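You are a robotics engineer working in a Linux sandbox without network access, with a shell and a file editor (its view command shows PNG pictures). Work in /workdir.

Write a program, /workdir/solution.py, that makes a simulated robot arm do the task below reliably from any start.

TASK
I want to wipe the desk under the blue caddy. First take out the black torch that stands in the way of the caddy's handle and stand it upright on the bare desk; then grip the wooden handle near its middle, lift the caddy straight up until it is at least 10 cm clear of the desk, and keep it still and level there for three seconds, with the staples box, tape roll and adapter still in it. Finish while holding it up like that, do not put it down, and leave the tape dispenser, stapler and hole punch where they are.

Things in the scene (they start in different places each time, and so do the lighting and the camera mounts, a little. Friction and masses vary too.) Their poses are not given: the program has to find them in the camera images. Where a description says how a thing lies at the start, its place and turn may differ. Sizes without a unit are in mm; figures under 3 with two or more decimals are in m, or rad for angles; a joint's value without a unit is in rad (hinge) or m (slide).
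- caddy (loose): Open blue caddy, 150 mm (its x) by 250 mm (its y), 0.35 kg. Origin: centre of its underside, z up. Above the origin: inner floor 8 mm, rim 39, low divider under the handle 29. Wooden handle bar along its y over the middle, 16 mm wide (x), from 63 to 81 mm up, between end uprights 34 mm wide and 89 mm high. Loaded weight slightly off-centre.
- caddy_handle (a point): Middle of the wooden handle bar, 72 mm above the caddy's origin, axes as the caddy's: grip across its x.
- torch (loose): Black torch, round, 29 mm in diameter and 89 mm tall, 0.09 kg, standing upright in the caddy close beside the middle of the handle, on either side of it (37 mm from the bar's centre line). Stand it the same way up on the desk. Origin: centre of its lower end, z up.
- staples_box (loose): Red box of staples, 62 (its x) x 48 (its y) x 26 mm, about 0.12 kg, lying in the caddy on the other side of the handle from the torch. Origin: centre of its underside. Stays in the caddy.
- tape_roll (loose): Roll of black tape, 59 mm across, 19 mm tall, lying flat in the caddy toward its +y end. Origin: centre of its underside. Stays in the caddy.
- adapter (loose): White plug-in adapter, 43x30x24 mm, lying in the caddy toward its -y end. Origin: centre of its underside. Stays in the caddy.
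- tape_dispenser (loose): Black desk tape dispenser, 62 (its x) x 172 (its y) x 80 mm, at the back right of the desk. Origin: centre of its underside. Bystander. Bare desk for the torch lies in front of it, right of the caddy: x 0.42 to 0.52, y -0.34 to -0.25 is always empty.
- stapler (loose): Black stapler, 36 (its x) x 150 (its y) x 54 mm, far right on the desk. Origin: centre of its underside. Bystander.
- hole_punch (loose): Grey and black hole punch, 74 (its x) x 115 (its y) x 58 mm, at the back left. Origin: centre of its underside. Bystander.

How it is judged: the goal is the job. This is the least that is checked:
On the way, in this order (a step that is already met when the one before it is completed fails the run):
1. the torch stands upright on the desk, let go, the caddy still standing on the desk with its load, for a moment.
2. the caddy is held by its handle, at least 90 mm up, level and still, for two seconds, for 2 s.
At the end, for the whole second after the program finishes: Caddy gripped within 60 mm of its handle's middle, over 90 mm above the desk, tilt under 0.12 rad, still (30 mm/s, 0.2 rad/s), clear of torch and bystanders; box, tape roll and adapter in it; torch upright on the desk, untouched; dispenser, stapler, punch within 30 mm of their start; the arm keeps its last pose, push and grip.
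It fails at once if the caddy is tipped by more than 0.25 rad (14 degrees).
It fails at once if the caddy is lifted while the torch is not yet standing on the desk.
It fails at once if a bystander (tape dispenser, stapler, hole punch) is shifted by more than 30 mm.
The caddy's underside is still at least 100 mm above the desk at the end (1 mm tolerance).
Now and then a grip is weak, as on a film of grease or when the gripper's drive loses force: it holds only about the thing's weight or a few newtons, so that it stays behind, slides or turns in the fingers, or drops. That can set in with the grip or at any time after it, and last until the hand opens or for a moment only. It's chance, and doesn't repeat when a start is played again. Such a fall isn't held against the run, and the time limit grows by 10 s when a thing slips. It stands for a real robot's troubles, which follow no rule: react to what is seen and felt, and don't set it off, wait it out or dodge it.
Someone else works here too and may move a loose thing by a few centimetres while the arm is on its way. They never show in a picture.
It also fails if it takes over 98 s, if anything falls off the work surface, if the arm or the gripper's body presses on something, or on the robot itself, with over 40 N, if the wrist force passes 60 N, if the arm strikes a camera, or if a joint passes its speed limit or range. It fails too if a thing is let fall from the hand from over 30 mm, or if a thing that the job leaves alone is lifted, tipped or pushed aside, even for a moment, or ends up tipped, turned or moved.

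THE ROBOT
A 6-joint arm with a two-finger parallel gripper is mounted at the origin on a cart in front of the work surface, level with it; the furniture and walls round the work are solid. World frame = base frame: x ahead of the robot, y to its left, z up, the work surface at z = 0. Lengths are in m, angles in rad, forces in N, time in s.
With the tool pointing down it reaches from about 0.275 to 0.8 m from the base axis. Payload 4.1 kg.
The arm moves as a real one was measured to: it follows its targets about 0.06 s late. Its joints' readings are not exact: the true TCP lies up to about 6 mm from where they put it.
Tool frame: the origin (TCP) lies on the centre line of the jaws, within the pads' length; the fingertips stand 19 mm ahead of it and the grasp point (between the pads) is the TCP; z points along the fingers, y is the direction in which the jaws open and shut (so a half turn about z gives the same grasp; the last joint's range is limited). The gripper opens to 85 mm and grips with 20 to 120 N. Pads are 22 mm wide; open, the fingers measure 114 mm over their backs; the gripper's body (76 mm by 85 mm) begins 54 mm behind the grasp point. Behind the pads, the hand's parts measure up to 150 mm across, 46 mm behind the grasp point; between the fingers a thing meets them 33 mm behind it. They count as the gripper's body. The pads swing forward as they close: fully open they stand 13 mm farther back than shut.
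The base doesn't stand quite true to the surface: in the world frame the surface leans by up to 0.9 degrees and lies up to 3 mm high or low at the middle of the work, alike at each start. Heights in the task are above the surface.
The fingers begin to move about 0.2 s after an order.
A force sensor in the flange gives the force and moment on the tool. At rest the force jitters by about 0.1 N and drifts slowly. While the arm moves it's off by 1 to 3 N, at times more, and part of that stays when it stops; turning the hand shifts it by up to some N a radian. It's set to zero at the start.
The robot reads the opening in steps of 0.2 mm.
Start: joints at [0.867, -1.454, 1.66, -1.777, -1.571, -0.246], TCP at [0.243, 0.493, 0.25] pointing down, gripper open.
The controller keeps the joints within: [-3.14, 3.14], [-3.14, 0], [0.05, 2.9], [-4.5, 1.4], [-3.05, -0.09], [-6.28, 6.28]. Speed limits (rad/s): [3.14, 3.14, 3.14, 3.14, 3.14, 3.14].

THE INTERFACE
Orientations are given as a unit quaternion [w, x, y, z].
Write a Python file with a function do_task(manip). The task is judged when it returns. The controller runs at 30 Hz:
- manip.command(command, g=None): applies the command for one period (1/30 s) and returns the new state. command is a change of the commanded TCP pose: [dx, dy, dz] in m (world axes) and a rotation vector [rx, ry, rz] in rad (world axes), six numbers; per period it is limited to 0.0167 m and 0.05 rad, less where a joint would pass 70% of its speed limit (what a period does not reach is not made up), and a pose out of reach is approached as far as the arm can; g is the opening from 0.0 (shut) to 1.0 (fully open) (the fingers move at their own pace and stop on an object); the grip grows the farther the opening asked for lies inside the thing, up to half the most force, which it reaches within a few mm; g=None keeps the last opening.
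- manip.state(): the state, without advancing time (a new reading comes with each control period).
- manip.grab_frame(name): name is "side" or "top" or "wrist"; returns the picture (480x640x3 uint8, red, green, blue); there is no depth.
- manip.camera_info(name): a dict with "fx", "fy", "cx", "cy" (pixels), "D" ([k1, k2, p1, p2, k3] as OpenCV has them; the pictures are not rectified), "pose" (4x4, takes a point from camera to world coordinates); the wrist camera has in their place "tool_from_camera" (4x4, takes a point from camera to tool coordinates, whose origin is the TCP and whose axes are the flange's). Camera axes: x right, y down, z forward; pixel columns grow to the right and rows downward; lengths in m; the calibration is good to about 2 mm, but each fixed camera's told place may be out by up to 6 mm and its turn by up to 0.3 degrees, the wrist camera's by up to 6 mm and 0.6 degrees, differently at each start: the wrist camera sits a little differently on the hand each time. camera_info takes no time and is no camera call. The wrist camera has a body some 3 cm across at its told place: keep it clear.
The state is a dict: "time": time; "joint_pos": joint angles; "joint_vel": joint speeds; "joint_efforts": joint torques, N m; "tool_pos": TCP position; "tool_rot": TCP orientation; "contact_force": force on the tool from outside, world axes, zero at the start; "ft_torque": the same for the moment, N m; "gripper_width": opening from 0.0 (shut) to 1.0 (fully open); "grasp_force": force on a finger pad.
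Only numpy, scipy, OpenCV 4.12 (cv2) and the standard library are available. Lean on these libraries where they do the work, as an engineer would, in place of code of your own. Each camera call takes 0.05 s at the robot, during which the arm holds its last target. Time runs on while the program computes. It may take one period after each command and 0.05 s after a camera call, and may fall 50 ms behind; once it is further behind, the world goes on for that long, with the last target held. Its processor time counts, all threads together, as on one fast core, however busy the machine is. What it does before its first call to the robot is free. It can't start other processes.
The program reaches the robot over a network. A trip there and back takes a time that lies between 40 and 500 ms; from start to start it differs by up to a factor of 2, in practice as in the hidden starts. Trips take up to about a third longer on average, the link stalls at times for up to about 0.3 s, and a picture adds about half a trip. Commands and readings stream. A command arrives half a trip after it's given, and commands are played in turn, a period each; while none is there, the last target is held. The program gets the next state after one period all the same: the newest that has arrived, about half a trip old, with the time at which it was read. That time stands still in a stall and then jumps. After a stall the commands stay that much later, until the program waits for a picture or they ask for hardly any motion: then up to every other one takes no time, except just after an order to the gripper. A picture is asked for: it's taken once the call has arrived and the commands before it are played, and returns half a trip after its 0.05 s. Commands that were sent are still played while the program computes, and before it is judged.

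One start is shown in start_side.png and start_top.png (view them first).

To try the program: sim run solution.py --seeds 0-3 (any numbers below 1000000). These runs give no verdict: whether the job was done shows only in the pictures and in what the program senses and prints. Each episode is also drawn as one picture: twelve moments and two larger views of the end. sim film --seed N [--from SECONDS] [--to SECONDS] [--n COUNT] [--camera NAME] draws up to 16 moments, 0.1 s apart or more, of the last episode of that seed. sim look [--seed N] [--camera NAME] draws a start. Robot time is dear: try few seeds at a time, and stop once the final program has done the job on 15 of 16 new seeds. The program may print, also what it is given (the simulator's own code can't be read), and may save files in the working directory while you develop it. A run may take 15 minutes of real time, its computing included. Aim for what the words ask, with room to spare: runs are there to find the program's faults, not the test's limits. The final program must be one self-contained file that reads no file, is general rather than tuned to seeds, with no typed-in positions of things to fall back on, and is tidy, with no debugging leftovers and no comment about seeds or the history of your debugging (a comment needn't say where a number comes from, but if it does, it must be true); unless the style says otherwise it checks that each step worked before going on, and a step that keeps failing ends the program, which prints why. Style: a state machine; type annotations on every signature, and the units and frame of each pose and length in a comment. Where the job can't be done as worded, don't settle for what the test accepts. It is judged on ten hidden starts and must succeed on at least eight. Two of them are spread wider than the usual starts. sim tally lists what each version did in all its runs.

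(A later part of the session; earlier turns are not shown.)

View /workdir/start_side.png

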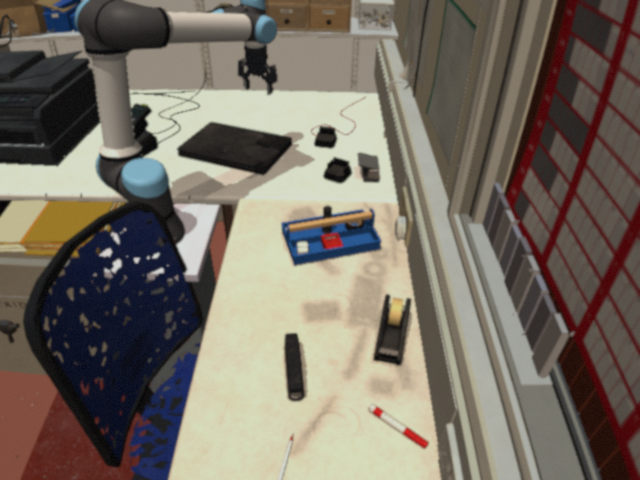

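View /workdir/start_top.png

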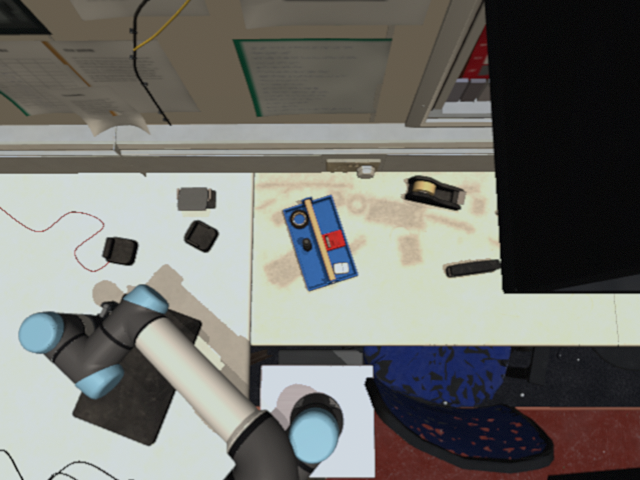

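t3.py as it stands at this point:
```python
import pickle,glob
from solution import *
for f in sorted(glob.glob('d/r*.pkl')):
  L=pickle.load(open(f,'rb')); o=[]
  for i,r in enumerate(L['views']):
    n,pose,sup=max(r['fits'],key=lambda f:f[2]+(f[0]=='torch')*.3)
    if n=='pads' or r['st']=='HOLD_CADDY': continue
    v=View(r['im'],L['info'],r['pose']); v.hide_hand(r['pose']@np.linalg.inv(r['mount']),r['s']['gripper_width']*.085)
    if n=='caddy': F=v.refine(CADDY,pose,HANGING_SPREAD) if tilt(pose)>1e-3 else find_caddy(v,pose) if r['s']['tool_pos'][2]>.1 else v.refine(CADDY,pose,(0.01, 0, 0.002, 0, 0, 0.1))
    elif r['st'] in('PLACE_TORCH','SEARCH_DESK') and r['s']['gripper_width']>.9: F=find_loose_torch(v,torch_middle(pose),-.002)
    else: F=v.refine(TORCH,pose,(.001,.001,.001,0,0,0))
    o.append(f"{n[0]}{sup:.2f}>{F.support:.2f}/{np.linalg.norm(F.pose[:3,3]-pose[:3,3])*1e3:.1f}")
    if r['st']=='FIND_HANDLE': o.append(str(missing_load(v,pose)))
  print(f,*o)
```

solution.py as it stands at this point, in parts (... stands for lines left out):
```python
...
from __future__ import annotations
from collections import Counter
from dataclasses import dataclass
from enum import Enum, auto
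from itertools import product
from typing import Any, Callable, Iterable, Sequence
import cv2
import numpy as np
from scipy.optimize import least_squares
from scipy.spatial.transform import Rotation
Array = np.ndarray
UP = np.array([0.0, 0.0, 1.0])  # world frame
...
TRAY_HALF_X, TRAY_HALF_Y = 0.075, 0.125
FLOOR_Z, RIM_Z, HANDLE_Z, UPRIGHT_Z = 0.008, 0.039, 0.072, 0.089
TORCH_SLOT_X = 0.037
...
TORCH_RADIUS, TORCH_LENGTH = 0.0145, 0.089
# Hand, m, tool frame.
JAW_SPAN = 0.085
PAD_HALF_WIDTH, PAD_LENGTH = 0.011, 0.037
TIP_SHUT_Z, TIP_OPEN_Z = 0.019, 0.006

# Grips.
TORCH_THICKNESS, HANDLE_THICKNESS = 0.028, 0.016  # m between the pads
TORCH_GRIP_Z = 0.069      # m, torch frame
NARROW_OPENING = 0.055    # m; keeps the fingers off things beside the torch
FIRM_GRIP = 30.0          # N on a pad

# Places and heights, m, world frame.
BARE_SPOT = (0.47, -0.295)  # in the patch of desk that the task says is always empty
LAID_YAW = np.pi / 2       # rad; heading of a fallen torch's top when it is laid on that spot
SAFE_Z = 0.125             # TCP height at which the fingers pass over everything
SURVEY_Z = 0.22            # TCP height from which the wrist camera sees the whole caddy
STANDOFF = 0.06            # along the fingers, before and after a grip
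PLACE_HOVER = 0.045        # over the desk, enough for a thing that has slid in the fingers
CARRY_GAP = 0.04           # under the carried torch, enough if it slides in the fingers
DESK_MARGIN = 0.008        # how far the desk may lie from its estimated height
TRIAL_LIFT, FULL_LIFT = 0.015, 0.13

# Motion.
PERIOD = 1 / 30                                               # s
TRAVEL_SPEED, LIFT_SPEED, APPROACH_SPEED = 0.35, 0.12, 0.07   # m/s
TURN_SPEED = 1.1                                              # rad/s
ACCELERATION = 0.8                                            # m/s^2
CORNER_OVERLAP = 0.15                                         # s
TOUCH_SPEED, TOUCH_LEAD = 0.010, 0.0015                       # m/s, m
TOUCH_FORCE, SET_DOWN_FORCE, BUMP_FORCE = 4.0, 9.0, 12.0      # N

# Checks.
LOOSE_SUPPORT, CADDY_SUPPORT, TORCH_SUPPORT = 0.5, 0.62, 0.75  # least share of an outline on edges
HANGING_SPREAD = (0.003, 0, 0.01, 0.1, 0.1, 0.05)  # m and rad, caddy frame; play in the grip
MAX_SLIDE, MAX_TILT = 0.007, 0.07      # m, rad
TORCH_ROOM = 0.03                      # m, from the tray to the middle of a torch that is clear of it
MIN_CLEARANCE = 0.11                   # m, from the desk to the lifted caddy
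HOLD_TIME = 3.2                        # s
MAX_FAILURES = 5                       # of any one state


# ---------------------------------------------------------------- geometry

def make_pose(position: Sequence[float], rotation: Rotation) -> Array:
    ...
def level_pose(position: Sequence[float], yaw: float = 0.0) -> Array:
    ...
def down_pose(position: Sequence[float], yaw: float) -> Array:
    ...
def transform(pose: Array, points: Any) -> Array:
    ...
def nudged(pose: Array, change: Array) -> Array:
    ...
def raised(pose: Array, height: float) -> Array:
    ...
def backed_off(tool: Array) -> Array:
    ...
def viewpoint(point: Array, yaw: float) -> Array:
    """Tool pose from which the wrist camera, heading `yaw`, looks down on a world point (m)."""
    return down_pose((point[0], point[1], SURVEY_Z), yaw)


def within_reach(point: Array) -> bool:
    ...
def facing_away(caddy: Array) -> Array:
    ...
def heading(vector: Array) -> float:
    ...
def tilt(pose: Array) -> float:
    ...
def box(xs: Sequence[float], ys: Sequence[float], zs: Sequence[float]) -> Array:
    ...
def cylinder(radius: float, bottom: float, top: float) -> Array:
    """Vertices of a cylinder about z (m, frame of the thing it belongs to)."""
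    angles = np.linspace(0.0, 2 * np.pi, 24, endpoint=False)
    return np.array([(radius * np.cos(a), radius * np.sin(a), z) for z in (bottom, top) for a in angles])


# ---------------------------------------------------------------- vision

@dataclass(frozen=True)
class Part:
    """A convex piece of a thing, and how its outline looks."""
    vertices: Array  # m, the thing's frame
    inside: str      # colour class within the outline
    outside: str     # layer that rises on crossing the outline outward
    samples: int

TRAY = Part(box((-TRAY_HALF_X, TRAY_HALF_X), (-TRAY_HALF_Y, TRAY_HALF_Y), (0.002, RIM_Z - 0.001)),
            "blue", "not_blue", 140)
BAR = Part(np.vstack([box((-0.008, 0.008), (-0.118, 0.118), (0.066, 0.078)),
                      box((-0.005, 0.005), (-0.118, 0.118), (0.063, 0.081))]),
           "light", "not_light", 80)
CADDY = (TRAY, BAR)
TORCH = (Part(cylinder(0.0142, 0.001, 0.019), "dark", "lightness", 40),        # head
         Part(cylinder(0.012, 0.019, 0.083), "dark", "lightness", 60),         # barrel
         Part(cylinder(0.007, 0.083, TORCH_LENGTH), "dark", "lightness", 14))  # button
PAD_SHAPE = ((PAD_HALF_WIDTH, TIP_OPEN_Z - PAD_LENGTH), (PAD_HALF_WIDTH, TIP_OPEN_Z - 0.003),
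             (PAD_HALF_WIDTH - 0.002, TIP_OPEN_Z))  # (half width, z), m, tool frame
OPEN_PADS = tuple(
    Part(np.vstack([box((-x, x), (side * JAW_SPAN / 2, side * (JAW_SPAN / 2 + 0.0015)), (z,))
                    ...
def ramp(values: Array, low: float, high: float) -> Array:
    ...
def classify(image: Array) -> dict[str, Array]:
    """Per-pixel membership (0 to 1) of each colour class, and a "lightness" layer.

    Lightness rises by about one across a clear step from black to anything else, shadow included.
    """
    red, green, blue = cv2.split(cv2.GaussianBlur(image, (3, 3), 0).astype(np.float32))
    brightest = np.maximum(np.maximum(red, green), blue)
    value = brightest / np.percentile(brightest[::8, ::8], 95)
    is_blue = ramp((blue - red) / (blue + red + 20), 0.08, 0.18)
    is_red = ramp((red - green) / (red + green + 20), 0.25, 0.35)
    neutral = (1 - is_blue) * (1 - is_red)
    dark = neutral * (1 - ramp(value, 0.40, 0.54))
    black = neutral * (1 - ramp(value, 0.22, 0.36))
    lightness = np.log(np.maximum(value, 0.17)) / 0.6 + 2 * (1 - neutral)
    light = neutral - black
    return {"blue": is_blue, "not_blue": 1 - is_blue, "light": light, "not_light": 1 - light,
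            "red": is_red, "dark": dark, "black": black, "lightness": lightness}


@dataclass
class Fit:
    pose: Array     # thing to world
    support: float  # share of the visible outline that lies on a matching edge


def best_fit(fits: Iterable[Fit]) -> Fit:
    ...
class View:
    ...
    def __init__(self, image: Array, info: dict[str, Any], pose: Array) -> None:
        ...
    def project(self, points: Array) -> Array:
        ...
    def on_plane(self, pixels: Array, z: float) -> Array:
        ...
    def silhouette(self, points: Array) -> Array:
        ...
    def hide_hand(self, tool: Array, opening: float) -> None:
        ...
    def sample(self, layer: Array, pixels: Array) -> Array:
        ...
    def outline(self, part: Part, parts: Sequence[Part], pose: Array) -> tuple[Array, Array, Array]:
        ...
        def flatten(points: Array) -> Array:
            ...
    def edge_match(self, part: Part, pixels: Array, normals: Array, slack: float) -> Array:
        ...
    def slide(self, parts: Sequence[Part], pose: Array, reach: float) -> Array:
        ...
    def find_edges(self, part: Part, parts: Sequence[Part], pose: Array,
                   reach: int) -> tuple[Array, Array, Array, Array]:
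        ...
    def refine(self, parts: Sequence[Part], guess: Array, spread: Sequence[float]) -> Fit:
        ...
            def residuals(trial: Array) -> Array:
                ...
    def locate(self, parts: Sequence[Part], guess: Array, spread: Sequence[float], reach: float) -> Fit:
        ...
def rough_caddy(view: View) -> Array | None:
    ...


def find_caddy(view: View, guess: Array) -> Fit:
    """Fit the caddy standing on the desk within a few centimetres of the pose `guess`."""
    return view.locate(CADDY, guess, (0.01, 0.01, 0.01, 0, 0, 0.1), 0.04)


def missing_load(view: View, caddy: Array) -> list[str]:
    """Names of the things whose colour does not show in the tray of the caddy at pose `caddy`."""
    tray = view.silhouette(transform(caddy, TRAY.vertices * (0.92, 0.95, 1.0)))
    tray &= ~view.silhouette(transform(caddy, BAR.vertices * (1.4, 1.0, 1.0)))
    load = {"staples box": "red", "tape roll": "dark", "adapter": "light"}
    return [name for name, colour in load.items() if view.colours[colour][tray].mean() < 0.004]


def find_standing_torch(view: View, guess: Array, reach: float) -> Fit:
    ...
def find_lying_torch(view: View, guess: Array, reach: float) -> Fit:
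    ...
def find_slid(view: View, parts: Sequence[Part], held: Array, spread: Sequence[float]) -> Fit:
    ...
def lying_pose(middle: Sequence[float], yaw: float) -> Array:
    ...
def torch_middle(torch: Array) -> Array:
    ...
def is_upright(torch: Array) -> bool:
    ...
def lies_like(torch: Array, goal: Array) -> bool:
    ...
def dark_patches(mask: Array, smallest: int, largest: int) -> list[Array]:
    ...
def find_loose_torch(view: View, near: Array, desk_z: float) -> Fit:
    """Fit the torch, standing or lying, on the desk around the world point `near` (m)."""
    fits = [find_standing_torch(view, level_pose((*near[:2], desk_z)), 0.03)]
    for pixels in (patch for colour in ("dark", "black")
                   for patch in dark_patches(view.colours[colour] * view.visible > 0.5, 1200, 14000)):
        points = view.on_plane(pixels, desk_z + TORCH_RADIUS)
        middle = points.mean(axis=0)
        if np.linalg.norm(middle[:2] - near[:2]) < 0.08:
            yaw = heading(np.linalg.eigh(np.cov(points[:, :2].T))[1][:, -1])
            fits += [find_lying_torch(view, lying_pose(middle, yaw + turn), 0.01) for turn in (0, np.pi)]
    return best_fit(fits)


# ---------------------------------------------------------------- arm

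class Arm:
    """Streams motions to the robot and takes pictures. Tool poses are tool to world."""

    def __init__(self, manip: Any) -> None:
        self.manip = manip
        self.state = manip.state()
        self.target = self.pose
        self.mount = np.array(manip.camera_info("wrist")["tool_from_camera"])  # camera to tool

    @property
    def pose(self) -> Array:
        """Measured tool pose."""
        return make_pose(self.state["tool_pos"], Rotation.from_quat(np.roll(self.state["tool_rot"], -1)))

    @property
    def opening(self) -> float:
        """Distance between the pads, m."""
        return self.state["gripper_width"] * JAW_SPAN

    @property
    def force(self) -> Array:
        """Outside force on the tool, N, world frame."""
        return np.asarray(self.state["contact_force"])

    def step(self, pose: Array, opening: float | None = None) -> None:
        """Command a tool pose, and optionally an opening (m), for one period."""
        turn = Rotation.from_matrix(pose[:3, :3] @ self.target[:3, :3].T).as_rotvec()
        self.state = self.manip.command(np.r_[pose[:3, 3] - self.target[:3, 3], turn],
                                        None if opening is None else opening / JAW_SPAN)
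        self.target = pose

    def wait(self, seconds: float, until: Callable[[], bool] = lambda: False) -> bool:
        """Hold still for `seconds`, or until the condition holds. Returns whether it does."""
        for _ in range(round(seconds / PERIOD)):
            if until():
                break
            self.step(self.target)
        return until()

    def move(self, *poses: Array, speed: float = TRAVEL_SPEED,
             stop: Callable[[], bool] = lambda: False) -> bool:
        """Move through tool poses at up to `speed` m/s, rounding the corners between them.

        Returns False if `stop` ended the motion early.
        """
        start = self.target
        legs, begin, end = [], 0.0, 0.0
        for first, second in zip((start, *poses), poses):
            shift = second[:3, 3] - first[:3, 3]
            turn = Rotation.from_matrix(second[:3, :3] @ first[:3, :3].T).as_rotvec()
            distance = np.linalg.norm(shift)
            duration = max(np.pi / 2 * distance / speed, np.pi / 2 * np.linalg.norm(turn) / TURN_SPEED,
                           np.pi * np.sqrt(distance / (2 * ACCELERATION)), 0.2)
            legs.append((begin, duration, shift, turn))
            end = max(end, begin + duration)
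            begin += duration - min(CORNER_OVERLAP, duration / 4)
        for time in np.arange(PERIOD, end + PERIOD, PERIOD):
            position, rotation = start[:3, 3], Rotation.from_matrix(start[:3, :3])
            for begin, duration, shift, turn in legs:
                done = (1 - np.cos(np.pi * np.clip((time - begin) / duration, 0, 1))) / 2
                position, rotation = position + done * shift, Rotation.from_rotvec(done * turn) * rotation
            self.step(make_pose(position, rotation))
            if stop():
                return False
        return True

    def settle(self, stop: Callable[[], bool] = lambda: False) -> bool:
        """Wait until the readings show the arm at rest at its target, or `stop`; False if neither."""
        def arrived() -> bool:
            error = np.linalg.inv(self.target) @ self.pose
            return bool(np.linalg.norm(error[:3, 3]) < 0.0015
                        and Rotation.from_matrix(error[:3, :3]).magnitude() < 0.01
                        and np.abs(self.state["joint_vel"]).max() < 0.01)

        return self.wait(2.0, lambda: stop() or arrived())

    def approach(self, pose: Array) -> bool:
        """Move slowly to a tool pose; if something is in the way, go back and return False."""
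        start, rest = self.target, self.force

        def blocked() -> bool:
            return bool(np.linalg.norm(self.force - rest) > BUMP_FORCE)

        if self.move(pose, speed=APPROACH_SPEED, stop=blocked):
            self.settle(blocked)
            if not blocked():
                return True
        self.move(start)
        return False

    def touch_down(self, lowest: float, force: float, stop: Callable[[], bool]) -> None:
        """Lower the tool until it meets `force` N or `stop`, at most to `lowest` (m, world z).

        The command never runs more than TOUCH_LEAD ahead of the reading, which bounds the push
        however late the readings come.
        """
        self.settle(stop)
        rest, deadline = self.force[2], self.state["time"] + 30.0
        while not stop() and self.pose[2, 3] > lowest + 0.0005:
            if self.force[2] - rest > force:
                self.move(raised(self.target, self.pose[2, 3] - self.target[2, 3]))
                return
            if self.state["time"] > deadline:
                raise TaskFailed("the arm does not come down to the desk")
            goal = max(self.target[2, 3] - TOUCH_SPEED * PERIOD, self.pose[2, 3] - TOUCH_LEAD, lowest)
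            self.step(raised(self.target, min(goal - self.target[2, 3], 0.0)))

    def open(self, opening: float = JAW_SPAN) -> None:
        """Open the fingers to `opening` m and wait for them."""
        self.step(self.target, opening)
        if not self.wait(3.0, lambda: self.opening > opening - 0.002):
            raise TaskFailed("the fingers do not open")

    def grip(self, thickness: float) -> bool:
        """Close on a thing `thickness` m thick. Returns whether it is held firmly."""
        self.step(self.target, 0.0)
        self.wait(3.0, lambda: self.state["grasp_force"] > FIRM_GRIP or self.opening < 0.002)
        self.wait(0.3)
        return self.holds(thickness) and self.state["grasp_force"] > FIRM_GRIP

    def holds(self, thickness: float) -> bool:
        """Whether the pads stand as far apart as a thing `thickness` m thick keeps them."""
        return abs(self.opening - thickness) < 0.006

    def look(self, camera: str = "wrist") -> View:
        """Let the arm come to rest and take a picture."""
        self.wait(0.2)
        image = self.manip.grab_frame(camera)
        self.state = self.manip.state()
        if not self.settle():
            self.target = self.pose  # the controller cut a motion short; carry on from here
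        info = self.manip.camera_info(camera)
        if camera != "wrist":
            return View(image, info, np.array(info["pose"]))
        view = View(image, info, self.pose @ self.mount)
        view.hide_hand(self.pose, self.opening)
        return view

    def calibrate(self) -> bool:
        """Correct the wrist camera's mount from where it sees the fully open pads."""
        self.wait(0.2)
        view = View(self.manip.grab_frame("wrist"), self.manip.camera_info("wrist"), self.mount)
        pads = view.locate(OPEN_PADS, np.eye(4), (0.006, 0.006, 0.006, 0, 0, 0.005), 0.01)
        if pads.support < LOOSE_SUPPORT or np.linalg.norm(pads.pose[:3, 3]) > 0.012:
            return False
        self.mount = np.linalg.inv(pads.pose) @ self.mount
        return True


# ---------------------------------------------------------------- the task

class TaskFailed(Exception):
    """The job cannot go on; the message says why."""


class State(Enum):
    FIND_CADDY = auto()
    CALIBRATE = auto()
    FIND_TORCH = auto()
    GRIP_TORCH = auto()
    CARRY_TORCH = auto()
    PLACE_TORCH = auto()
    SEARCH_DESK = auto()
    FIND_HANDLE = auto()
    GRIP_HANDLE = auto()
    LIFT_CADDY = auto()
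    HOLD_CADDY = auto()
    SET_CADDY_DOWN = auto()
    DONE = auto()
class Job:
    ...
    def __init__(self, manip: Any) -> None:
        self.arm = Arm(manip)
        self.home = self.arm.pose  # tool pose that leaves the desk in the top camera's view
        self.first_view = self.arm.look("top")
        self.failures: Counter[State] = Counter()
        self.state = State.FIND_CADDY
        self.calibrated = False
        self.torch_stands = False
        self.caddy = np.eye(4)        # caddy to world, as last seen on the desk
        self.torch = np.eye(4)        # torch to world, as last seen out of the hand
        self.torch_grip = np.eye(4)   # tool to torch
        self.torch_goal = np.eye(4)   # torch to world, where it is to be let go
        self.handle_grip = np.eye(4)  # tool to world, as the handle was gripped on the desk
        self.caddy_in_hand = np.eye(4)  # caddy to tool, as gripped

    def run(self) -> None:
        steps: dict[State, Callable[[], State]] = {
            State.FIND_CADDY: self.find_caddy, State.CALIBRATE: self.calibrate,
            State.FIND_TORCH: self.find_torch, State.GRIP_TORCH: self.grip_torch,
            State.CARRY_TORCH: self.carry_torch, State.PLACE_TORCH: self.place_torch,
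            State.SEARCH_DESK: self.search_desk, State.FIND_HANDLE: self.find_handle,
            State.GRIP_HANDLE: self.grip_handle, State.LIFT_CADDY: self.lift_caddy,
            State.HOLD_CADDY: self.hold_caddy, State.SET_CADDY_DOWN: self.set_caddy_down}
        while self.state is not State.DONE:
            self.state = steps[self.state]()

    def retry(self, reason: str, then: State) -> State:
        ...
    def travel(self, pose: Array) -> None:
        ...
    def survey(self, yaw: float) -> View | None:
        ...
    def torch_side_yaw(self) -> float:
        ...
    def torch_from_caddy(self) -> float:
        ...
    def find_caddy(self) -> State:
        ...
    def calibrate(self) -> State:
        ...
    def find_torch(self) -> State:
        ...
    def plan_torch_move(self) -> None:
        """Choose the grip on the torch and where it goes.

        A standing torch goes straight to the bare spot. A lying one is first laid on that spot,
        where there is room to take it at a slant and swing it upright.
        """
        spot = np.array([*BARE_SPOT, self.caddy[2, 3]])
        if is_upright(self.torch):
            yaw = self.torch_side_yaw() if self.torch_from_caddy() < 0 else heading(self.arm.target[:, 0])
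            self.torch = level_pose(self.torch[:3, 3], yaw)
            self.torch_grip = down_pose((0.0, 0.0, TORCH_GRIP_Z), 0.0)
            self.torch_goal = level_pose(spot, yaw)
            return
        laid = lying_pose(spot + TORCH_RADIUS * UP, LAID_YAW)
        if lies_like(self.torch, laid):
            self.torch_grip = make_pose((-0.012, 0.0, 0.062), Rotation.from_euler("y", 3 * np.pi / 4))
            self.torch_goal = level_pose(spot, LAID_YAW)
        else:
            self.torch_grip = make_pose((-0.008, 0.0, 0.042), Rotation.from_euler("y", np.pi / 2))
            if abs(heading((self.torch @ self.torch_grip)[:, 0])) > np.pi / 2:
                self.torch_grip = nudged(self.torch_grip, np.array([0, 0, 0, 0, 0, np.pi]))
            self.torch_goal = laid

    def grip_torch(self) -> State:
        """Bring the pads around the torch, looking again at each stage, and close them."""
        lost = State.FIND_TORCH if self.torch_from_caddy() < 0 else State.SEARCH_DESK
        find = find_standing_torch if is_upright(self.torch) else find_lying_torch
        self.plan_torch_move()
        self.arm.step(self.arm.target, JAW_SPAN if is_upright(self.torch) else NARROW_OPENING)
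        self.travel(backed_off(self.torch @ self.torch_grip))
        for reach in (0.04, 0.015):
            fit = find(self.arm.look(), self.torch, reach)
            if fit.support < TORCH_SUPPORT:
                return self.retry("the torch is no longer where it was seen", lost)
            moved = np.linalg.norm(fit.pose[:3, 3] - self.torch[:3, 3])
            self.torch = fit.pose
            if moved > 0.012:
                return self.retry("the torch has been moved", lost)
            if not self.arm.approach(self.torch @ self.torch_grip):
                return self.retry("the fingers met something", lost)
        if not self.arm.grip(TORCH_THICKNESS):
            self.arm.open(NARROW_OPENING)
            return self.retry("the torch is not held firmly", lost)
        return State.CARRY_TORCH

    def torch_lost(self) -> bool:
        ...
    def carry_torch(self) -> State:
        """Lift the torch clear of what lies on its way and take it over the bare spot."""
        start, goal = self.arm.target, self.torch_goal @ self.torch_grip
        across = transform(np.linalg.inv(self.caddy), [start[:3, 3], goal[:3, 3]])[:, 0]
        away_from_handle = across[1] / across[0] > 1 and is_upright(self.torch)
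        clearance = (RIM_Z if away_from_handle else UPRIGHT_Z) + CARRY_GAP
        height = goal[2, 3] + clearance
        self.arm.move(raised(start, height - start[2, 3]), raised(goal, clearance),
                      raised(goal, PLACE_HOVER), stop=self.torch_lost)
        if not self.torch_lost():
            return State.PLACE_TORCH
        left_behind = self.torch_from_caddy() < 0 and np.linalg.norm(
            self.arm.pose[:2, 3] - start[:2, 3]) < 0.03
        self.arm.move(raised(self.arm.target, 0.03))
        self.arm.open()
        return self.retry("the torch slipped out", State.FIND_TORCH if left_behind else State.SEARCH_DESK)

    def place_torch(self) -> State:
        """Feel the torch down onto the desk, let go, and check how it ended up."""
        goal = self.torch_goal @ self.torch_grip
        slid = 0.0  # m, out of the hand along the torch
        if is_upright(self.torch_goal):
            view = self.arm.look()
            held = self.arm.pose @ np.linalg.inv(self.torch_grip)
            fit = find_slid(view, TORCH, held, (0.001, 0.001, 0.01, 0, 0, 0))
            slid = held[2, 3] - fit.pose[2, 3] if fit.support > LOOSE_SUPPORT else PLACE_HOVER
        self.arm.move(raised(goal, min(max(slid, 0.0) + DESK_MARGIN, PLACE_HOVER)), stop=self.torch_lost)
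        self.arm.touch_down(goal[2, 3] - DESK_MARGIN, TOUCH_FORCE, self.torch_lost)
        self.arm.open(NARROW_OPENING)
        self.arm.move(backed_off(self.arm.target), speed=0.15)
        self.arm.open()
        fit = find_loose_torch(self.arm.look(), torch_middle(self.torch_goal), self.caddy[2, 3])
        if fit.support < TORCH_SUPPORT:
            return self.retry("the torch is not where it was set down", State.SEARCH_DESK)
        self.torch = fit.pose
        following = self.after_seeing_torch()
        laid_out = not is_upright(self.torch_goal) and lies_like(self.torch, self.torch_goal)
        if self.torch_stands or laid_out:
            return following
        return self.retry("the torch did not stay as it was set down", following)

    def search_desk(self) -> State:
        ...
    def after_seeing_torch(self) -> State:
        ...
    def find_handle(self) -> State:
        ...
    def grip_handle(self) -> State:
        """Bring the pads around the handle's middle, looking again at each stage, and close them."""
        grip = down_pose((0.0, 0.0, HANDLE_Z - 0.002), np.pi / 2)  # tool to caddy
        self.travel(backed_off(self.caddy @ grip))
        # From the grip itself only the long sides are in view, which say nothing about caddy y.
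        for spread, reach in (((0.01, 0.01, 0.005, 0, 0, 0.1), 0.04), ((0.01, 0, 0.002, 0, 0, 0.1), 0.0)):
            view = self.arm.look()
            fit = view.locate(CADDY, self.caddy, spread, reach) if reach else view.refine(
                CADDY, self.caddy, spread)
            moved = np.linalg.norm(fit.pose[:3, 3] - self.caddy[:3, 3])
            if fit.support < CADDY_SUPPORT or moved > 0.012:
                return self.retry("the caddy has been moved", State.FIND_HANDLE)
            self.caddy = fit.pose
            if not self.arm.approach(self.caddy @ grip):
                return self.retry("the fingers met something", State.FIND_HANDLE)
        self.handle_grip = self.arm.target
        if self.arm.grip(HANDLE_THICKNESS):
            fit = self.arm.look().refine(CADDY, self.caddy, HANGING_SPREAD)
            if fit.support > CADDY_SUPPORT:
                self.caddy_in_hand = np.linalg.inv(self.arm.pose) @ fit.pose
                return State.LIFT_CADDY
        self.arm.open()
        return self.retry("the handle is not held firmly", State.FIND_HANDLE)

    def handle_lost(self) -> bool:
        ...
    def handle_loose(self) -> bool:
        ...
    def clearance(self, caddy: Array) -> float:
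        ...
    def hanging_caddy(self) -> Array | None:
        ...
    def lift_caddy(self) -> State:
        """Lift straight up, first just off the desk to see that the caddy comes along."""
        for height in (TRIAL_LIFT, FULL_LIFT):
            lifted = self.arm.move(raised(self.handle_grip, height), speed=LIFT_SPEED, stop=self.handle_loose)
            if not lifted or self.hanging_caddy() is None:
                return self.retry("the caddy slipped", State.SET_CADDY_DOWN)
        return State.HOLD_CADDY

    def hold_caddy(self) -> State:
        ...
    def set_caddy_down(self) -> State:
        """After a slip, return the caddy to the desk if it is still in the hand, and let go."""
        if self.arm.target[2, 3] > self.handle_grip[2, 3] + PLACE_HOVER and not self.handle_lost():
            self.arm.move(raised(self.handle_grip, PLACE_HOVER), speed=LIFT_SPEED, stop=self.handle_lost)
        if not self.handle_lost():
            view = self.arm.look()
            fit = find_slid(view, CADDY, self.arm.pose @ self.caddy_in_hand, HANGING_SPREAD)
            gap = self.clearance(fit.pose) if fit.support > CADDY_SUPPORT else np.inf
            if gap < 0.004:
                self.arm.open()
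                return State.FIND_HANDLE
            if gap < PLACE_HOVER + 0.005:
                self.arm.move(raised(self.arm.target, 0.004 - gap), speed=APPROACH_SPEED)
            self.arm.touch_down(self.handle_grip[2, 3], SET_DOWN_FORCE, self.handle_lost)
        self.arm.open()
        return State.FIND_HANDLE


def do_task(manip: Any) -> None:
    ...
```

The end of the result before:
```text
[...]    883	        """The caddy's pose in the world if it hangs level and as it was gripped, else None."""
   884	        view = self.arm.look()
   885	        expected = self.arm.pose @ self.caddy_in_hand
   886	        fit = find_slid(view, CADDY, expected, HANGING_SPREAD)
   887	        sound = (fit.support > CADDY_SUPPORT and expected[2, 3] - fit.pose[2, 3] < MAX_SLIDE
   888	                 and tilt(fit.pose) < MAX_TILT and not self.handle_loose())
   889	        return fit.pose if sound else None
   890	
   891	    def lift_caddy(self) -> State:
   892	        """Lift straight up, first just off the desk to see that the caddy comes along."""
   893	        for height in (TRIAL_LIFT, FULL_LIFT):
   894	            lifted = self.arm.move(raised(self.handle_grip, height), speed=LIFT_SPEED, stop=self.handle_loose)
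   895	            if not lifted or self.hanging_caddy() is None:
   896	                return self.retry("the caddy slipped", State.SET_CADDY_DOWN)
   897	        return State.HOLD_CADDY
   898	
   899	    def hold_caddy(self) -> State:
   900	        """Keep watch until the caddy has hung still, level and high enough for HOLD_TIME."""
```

```bash
cd /workdir; python3 - <<'E'
s=open('solution.py').read()
def rep(a,b):
    global s
    assert s.count(a)==1,a
    s=s.replace(a,b)
def cut(a,b,new):
    global s
    i=s.index(a); j=s.index(b,i); s=s[:i]+new+s[j:]
cut('    is_blue = ramp','@dataclass\nclass Fit','''    blueness = (blue - red) / (blue + red + 20)
    is_blue = ramp(blueness, 0.09, 0.19)
    is_red = ramp((red - green) / (red + green + 20), 0.25, 0.35)
    neutral = (1 - ramp(blueness, 0.16, 0.26)) * (1 - is_red)  # glare tints black things blue
    dark = neutral * (1 - ramp(value, 0.40, 0.54))
    black = neutral * (1 - ramp(value, 0.22, 0.36))
    light = (neutral - black) * (1 - is_blue)
    lightness = np.log(np.maximum(value, 0.17)) / 0.6 + np.maximum(blueness, 0) / 0.15 + 2 * is_red
    return {"blue": is_blue, "not_blue": 1 - is_blue, "light": light, "not_light": 1 - light,
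            "red": is_red, "dark": dark, "black": black, "lightness": lightness}


''')
cut('''        grip = down_pose((0.0, 0.0, HANDLE_Z''','            moved = np.linalg.norm(fit.pose[:3, 3] - self.caddy','''        self.travel(backed_off(self.caddy @ HANDLE_GRIP))
        for find in (find_caddy, find_caddy_sides):
            fit = find(self.arm.look(), self.caddy)
''')
rep('self.arm.approach(self.caddy @ grip)','self.arm.approach(self.caddy @ HANDLE_GRIP)')
rep('''def missing_load(''','''def find_caddy_sides(view: View, guess: Array) -> Fit:
    """Correct the caddy pose `guess` from the grip, where only its long sides are in view."""
    return view.refine(CADDY, guess, (0.01, 0, 0.002, 0, 0, 0.1))


def missing_load(''')
s=s.replace('self.handle_grip','self.lift_start')
rep('self.lift_start = np.eye(4)  #','self.lift_start = np.eye(4)   #')
rep('TORCH_GRIP_Z = 0.069      # m, torch frame\n','')
rep('''class TaskFailed(''','''# Grips on the torch, tool to torch. Its x points down while it lies on the desk.
STANDING_GRIP = down_pose((0.0, 0.0, 0.069), 0.0)
LYING_GRIP = make_pose((-0.008, 0.0, 0.042), Rotation.from_euler("y", np.pi / 2))
SLANTED_GRIP = make_pose((-0.012, 0.0, 0.062), Rotation.from_euler("y", 3 * np.pi / 4))
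# Grip on the handle, tool to caddy.
HANDLE_GRIP = down_pose((0.0, 0.0, HANDLE_Z - 0.002), np.pi / 2)


class TaskFailed(''')
rep('self.torch_grip = down_pose((0.0, 0.0, TORCH_GRIP_Z), 0.0)','self.torch_grip = STANDING_GRIP')
rep('self.torch_grip = make_pose((-0.012, 0.0, 0.062), Rotation.from_euler("y", 3 * np.pi / 4))','self.torch_grip = SLANTED_GRIP')
cut('            self.torch_grip = make_pose((-0.008','            self.torch_goal = laid','''            camera_outward = (self.torch @ LYING_GRIP)[0, 0] > 0
            self.torch_grip = LYING_GRIP @ level_pose((0.0, 0.0, 0.0), 0.0 if camera_outward else np.pi)
''')
s=s.replace('moved > 0.012','moved > MAX_CORRECTION')
rep('MIN_CLEARANCE =','MAX_CORRECTION = 0.012                 # m; a thing found farther off is measured afresh\nMIN_CLEARANCE =')
cut('''            if gap < 0.004:''','''        self.arm.open()
        return State.FIND_HANDLE


def do_task''','''            if gap > SET_DOWN_GAP:
                if np.isfinite(gap):
                    self.arm.move(raised(self.arm.target, SET_DOWN_GAP - gap), speed=APPROACH_SPEED)
                self.arm.touch_down(self.lift_start[2, 3], SET_DOWN_FORCE, self.handle_lost)
''')
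rep('TRIAL_LIFT, FULL_LIFT','SET_DOWN_GAP = 0.004       # under the caddy, from where it is felt down to the desk\nTRIAL_LIFT, FULL_LIFT')
rep('''BARE_SPOT = (0.47, -0.295)  # in the patch of desk that the task says is always empty''','''BARE_SPOT = 0.47, -0.295   # middle of the patch of desk that the task says is always empty''')
rep('speed=0.15)','speed=LIFT_SPEED)')
rep('"""Tool pose from which the wrist camera, heading `yaw`, looks down on a world point (m)."""','"""Tool pose, its camera side heading `yaw`, for looking down on a world point (m)."""')
open('solution.py','w').write(s)
E
cat > t3.py <<'E'
import pickle,glob
from solution import *
from collections import defaultdict
R=defaultdict(list)
for f in sorted(glob.glob('d/r*.pkl')):
  L=pickle.load(open(f,'rb'))
  c=rough_caddy(View(L['top'],L['topinfo'],L['topinfo']['pose'])); R['toperr'].append((np.linalg.norm((c-L['views'][1]['fits'][0][1])[:2,3]),0))
  for i,r in enumerate(L['views']):
    n,pose,sup=max(r['fits'],key=lambda f:f[2]+(f[0]=='torch')*.3)
    v=View(r['im'],L['info'],r['pose'])
    if n=='pads': F=v.locate(OPEN_PADS, np.eye(4), (0.006, 0.006, 0.006, 0, 0, 0.005), 0.01)
    else:
      v.hide_hand(r['pose']@np.linalg.inv(r['mount']),r['s']['gripper_width']*.085)
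      if n=='caddy': F=find_slid(v,CADDY,pose,HANGING_SPREAD) if tilt(pose)>1e-3 else find_caddy(v,pose) if r['s']['tool_pos'][2]>.1 else find_caddy_sides(v,pose)
      elif r['st'] in('PLACE_TORCH','SEARCH_DESK') and r['s']['gripper_width']>.9: F=find_loose_torch(v,torch_middle(pose),pose[2,3] if is_upright(pose) else -.002)
      elif r['st']=='PLACE_TORCH': F=find_slid(v,TORCH,pose,(0.001, 0.001, 0.01, 0, 0, 0))
      else: F=(find_standing_torch if is_upright(pose) else find_lying_torch)(v,pose,.03)
    R[r['st']+n].append((F.support,np.linalg.norm(F.pose[:3,3]-pose[:3,3])*1e3))
    if r['st']=='FIND_HANDLE': assert not missing_load(v,pose)
for k,a in R.items(): a=np.array(a); print(k,len(a),np.sort(a[:,0])[:3].round(2),a[:,0].max().round(3),'maxdiff',a[:,1].max().round(1))
E
python3 t3.py; sed -n '/^class Arm/,/def survey/p' solution.py; awk 'length>110' solution.py
```

```text
class Arm:
    """Streams motions to the robot and takes pictures. Tool poses are tool to world."""

    def __init__(self, manip: Any) -> None:
        self.manip = manip
        self.state = manip.state()
        self.target = self.pose
        self.mount = np.array(manip.camera_info("wrist")["tool_from_camera"])  # camera to tool

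    @property
    def pose(self) -> Array:
        """Measured tool pose."""
        return make_pose(self.state["tool_pos"], Rotation.from_quat(np.roll(self.state["tool_rot"], -1)))

    @property
    def opening(self) -> float:
        """Distance between the pads, m."""
        return self.state["gripper_width"] * JAW_SPAN

    @property
    def force(self) -> Array:
        """Outside force on the tool, N, world frame."""
        return np.asarray(self.state["contact_force"])

    def step(self, pose: Array, opening: float | None = None) -> None:
        """Command a tool pose, and optionally an opening (m), for one period."""
        turn = Rotation.from_matrix(pose[:3, :3] @ self.target[:3, :3].T).as_rotvec()
        self.state = self.manip.command(np.r_[pose[:3, 3] - self.target[:3, 3], turn],
                                        None if opening is None else opening / JAW_SPAN)
        self.target = pose

    def wait(self, seconds: float, until: Callable[[], bool] = lambda: False) -> bool:
        """Hold still for `seconds`, or until the condition holds. Returns whether it does."""
        for _ in range(round(seconds / PERIOD)):
            if until():
                break
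            self.step(self.target)
        return until()

    def move(self, *poses: Array, speed: float = TRAVEL_SPEED,
             stop: Callable[[], bool] = lambda: False) -> bool:
        """Move through tool poses at up to `speed` m/s, rounding the corners between them.

        Returns False if `stop` ended the motion early.
        """
        start = self.target
        legs, begin, end = [], 0.0, 0.0
        for first, second in zip((start, *poses), poses):
            shift = second[:3, 3] - first[:3, 3]
            turn = Rotation.from_matrix(second[:3, :3] @ first[:3, :3].T).as_rotvec()
            distance = np.linalg.norm(shift)
            duration = max(np.pi / 2 * distance / speed, np.pi / 2 * np.linalg.norm(turn) / TURN_SPEED,
                           np.pi * np.sqrt(distance / (2 * ACCELERATION)), 0.2)
            legs.append((begin, duration, shift, turn))
            end = max(end, begin + duration)
            begin += duration - min(CORNER_OVERLAP, duration / 4)
        for time in np.arange(PERIOD, end + PERIOD, PERIOD):
            position, rotation = start[:3, 3], Rotation.from_matrix(start[:3, :3])
            for begin, duration, shift, turn in legs:
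                done = (1 - np.cos(np.pi * np.clip((time - begin) / duration, 0, 1))) / 2
                position, rotation = position + done * shift, Rotation.from_rotvec(done * turn) * rotation
            self.step(make_pose(position, rotation))
            if stop():
                return False
        return True

    def settle(self, stop: Callable[[], bool] = lambda: False) -> bool:
        """Wait until the readings show the arm at rest at its target, or `stop`; False if neither."""
        def arrived() -> bool:
            error = np.linalg.inv(self.target) @ self.pose
            return bool(np.linalg.norm(error[:3, 3]) < 0.0015
                        and Rotation.from_matrix(error[:3, :3]).magnitude() < 0.01
                        and np.abs(self.state["joint_vel"]).max() < 0.01)

        return self.wait(2.0, lambda: stop() or arrived())

    def approach(self, pose: Array) -> bool:
        """Move slowly to a tool pose; if something is in the way, go back and return False."""
        start, rest = self.target, self.force

        def blocked() -> bool:
            return bool(np.linalg.norm(self.force - rest) > BUMP_FORCE)

        if self.move(pose, speed=APPROACH_SPEED, stop=blocked):
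            self.settle(blocked)
            if not blocked():
                return True
        self.move(start)
        return False

    def touch_down(self, lowest: float, force: float, stop: Callable[[], bool]) -> None:
        """Lower the tool until it meets `force` N or `stop`, at most to `lowest` (m, world z).

        The command never runs more than TOUCH_LEAD ahead of the reading, which bounds the push
        however late the readings come.
        """
        self.settle(stop)
        rest, deadline = self.force[2], self.state["time"] + 30.0
        while not stop() and self.pose[2, 3] > lowest + 0.0005:
            if self.force[2] - rest > force:
                self.move(raised(self.target, self.pose[2, 3] - self.target[2, 3]))
                return
            if self.state["time"] > deadline:
                raise TaskFailed("the arm does not come down to the desk")
            goal = max(self.target[2, 3] - TOUCH_SPEED * PERIOD, self.pose[2, 3] - TOUCH_LEAD, lowest)
            self.step(raised(self.target, min(goal - self.target[2, 3], 0.0)))

    def open(self, opening: float = JAW_SPAN) -> None:
        """Open the fingers to `opening` m and wait for them."""
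        self.step(self.target, opening)
        if not self.wait(3.0, lambda: self.opening > opening - 0.002):
            raise TaskFailed("the fingers do not open")

    def grip(self, thickness: float) -> bool:
        """Close on a thing `thickness` m thick. Returns whether it is held firmly."""
        self.step(self.target, 0.0)
        self.wait(3.0, lambda: self.state["grasp_force"] > FIRM_GRIP or self.opening < 0.002)
        self.wait(0.3)
        return self.holds(thickness) and self.state["grasp_force"] > FIRM_GRIP

    def holds(self, thickness: float) -> bool:
        """Whether the pads stand as far apart as a thing `thickness` m thick keeps them."""
        return abs(self.opening - thickness) < 0.006

    def look(self, camera: str = "wrist") -> View:
        """Let the arm come to rest and take a picture."""
        self.wait(0.2)
        image = self.manip.grab_frame(camera)
        self.state = self.manip.state()
        if not self.settle():
            self.target = self.pose  # the controller cut a motion short; carry on from here
        info = self.manip.camera_info(camera)
        if camera != "wrist":
            return View(image, info, np.array(info["pose"]))
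        view = View(image, info, self.pose @ self.mount)
        view.hide_hand(self.pose, self.opening)
        return view

    def calibrate(self) -> bool:
        """Correct the wrist camera's mount from where it sees the fully open pads."""
        self.wait(0.2)
        view = View(self.manip.grab_frame("wrist"), self.manip.camera_info("wrist"), self.mount)
        pads = view.locate(OPEN_PADS, np.eye(4), (0.006, 0.006, 0.006, 0, 0, 0.005), 0.01)
        if pads.support < LOOSE_SUPPORT or np.linalg.norm(pads.pose[:3, 3]) > 0.012:
            return False
        self.mount = np.linalg.inv(pads.pose) @ self.mount
        return True


# ---------------------------------------------------------------- the task

class TaskFailed(Exception):
    """The job cannot go on; the message says why."""


class State(Enum):
    FIND_CADDY = auto()
    CALIBRATE = auto()
    FIND_TORCH = auto()
    GRIP_TORCH = auto()
    CARRY_TORCH = auto()
    PLACE_TORCH = auto()
    SEARCH_DESK = auto()
    FIND_HANDLE = auto()
    GRIP_HANDLE = auto()
    LIFT_CADDY = auto()
    HOLD_CADDY = auto()
    SET_CADDY_DOWN = auto()
    DONE = auto()


class Job:
    """The state machine. Each state's method does one step, checks it and names the next state."""

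    def __init__(self, manip: Any) -> None:
        self.arm = Arm(manip)
        self.home = self.arm.pose  # tool pose that leaves the desk in the top camera's view
        self.first_view = self.arm.look("top")
        self.failures: Counter[State] = Counter()
        self.state = State.FIND_CADDY
        self.calibrated = False
        self.torch_stands = False
        self.caddy = np.eye(4)        # caddy to world, as last seen on the desk
        self.torch = np.eye(4)        # torch to world, as last seen out of the hand
        self.torch_grip = np.eye(4)   # tool to torch
        self.torch_goal = np.eye(4)   # torch to world, where it is to be let go
        self.handle_grip = np.eye(4)  # tool to world, as the handle was gripped on the desk
        self.caddy_in_hand = np.eye(4)  # caddy to tool, as gripped

    def run(self) -> None:
        steps: dict[State, Callable[[], State]] = {
            State.FIND_CADDY: self.find_caddy, State.CALIBRATE: self.calibrate,
            State.FIND_TORCH: self.find_torch, State.GRIP_TORCH: self.grip_torch,
            State.CARRY_TORCH: self.carry_torch, State.PLACE_TORCH: self.place_torch,
            State.SEARCH_DESK: self.search_desk, State.FIND_HANDLE: self.find_handle,
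            State.GRIP_HANDLE: self.grip_handle, State.LIFT_CADDY: self.lift_caddy,
            State.HOLD_CADDY: self.hold_caddy, State.SET_CADDY_DOWN: self.set_caddy_down}
        while self.state is not State.DONE:
            self.state = steps[self.state]()

    def retry(self, reason: str, then: State) -> State:
        """Count a failure of the present state and go to `then`, or give up."""
        self.failures[self.state] += 1
        if self.failures[self.state] >= MAX_FAILURES:
            raise TaskFailed(f"{self.state.name} failed {MAX_FAILURES} times, last because {reason}")
        print(f"{self.arm.state['time']:.1f} s, {self.state.name}: {reason}; next {then.name}")
        return then

    def travel(self, pose: Array) -> None:
        """Go to a tool pose, above everything on the desk."""
        start = self.arm.target
        route = [raised(end, SAFE_Z - end[2, 3]) for end in (start, pose) if end[2, 3] < SAFE_Z]
        # Long turns go through the mean heading, so that the last joint never winds up.
        yaws = heading(start[:, 0]), heading(pose[:, 0])
        if abs(yaws[1] - yaws[0]) > 0.9 * np.pi:
            middle = (start[:3, 3] + pose[:3, 3]) / 2
            route.insert(int(start[2, 3] < SAFE_Z),
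                         down_pose((*middle[:2], max(middle[2], SAFE_Z)), float(np.mean(yaws))))
        self.arm.move(*route, pose)

    def survey(self, yaw: float) -> View | None:
Traceback (most recent call last):
  File "<stdin>", line 61, in <module>
  File "<stdin>", line 4, in rep
AssertionError: TRIAL_LIFT, FULL_LIFT
Traceback (most recent call last):
  File "/workdir/t3.py", line 14, in <module>
    if n=='caddy': F=find_slid(v,CADDY,pose,HANGING_SPREAD) if tilt(pose)>1e-3 else find_caddy(v,pose) if r['s']['tool_pos'][2]>.1 else find_caddy_sides(v,pose)
                                                                                                                                        ^^^^^^^^^^^^^^^^
NameError: name 'find_caddy_sides' is not defined
```

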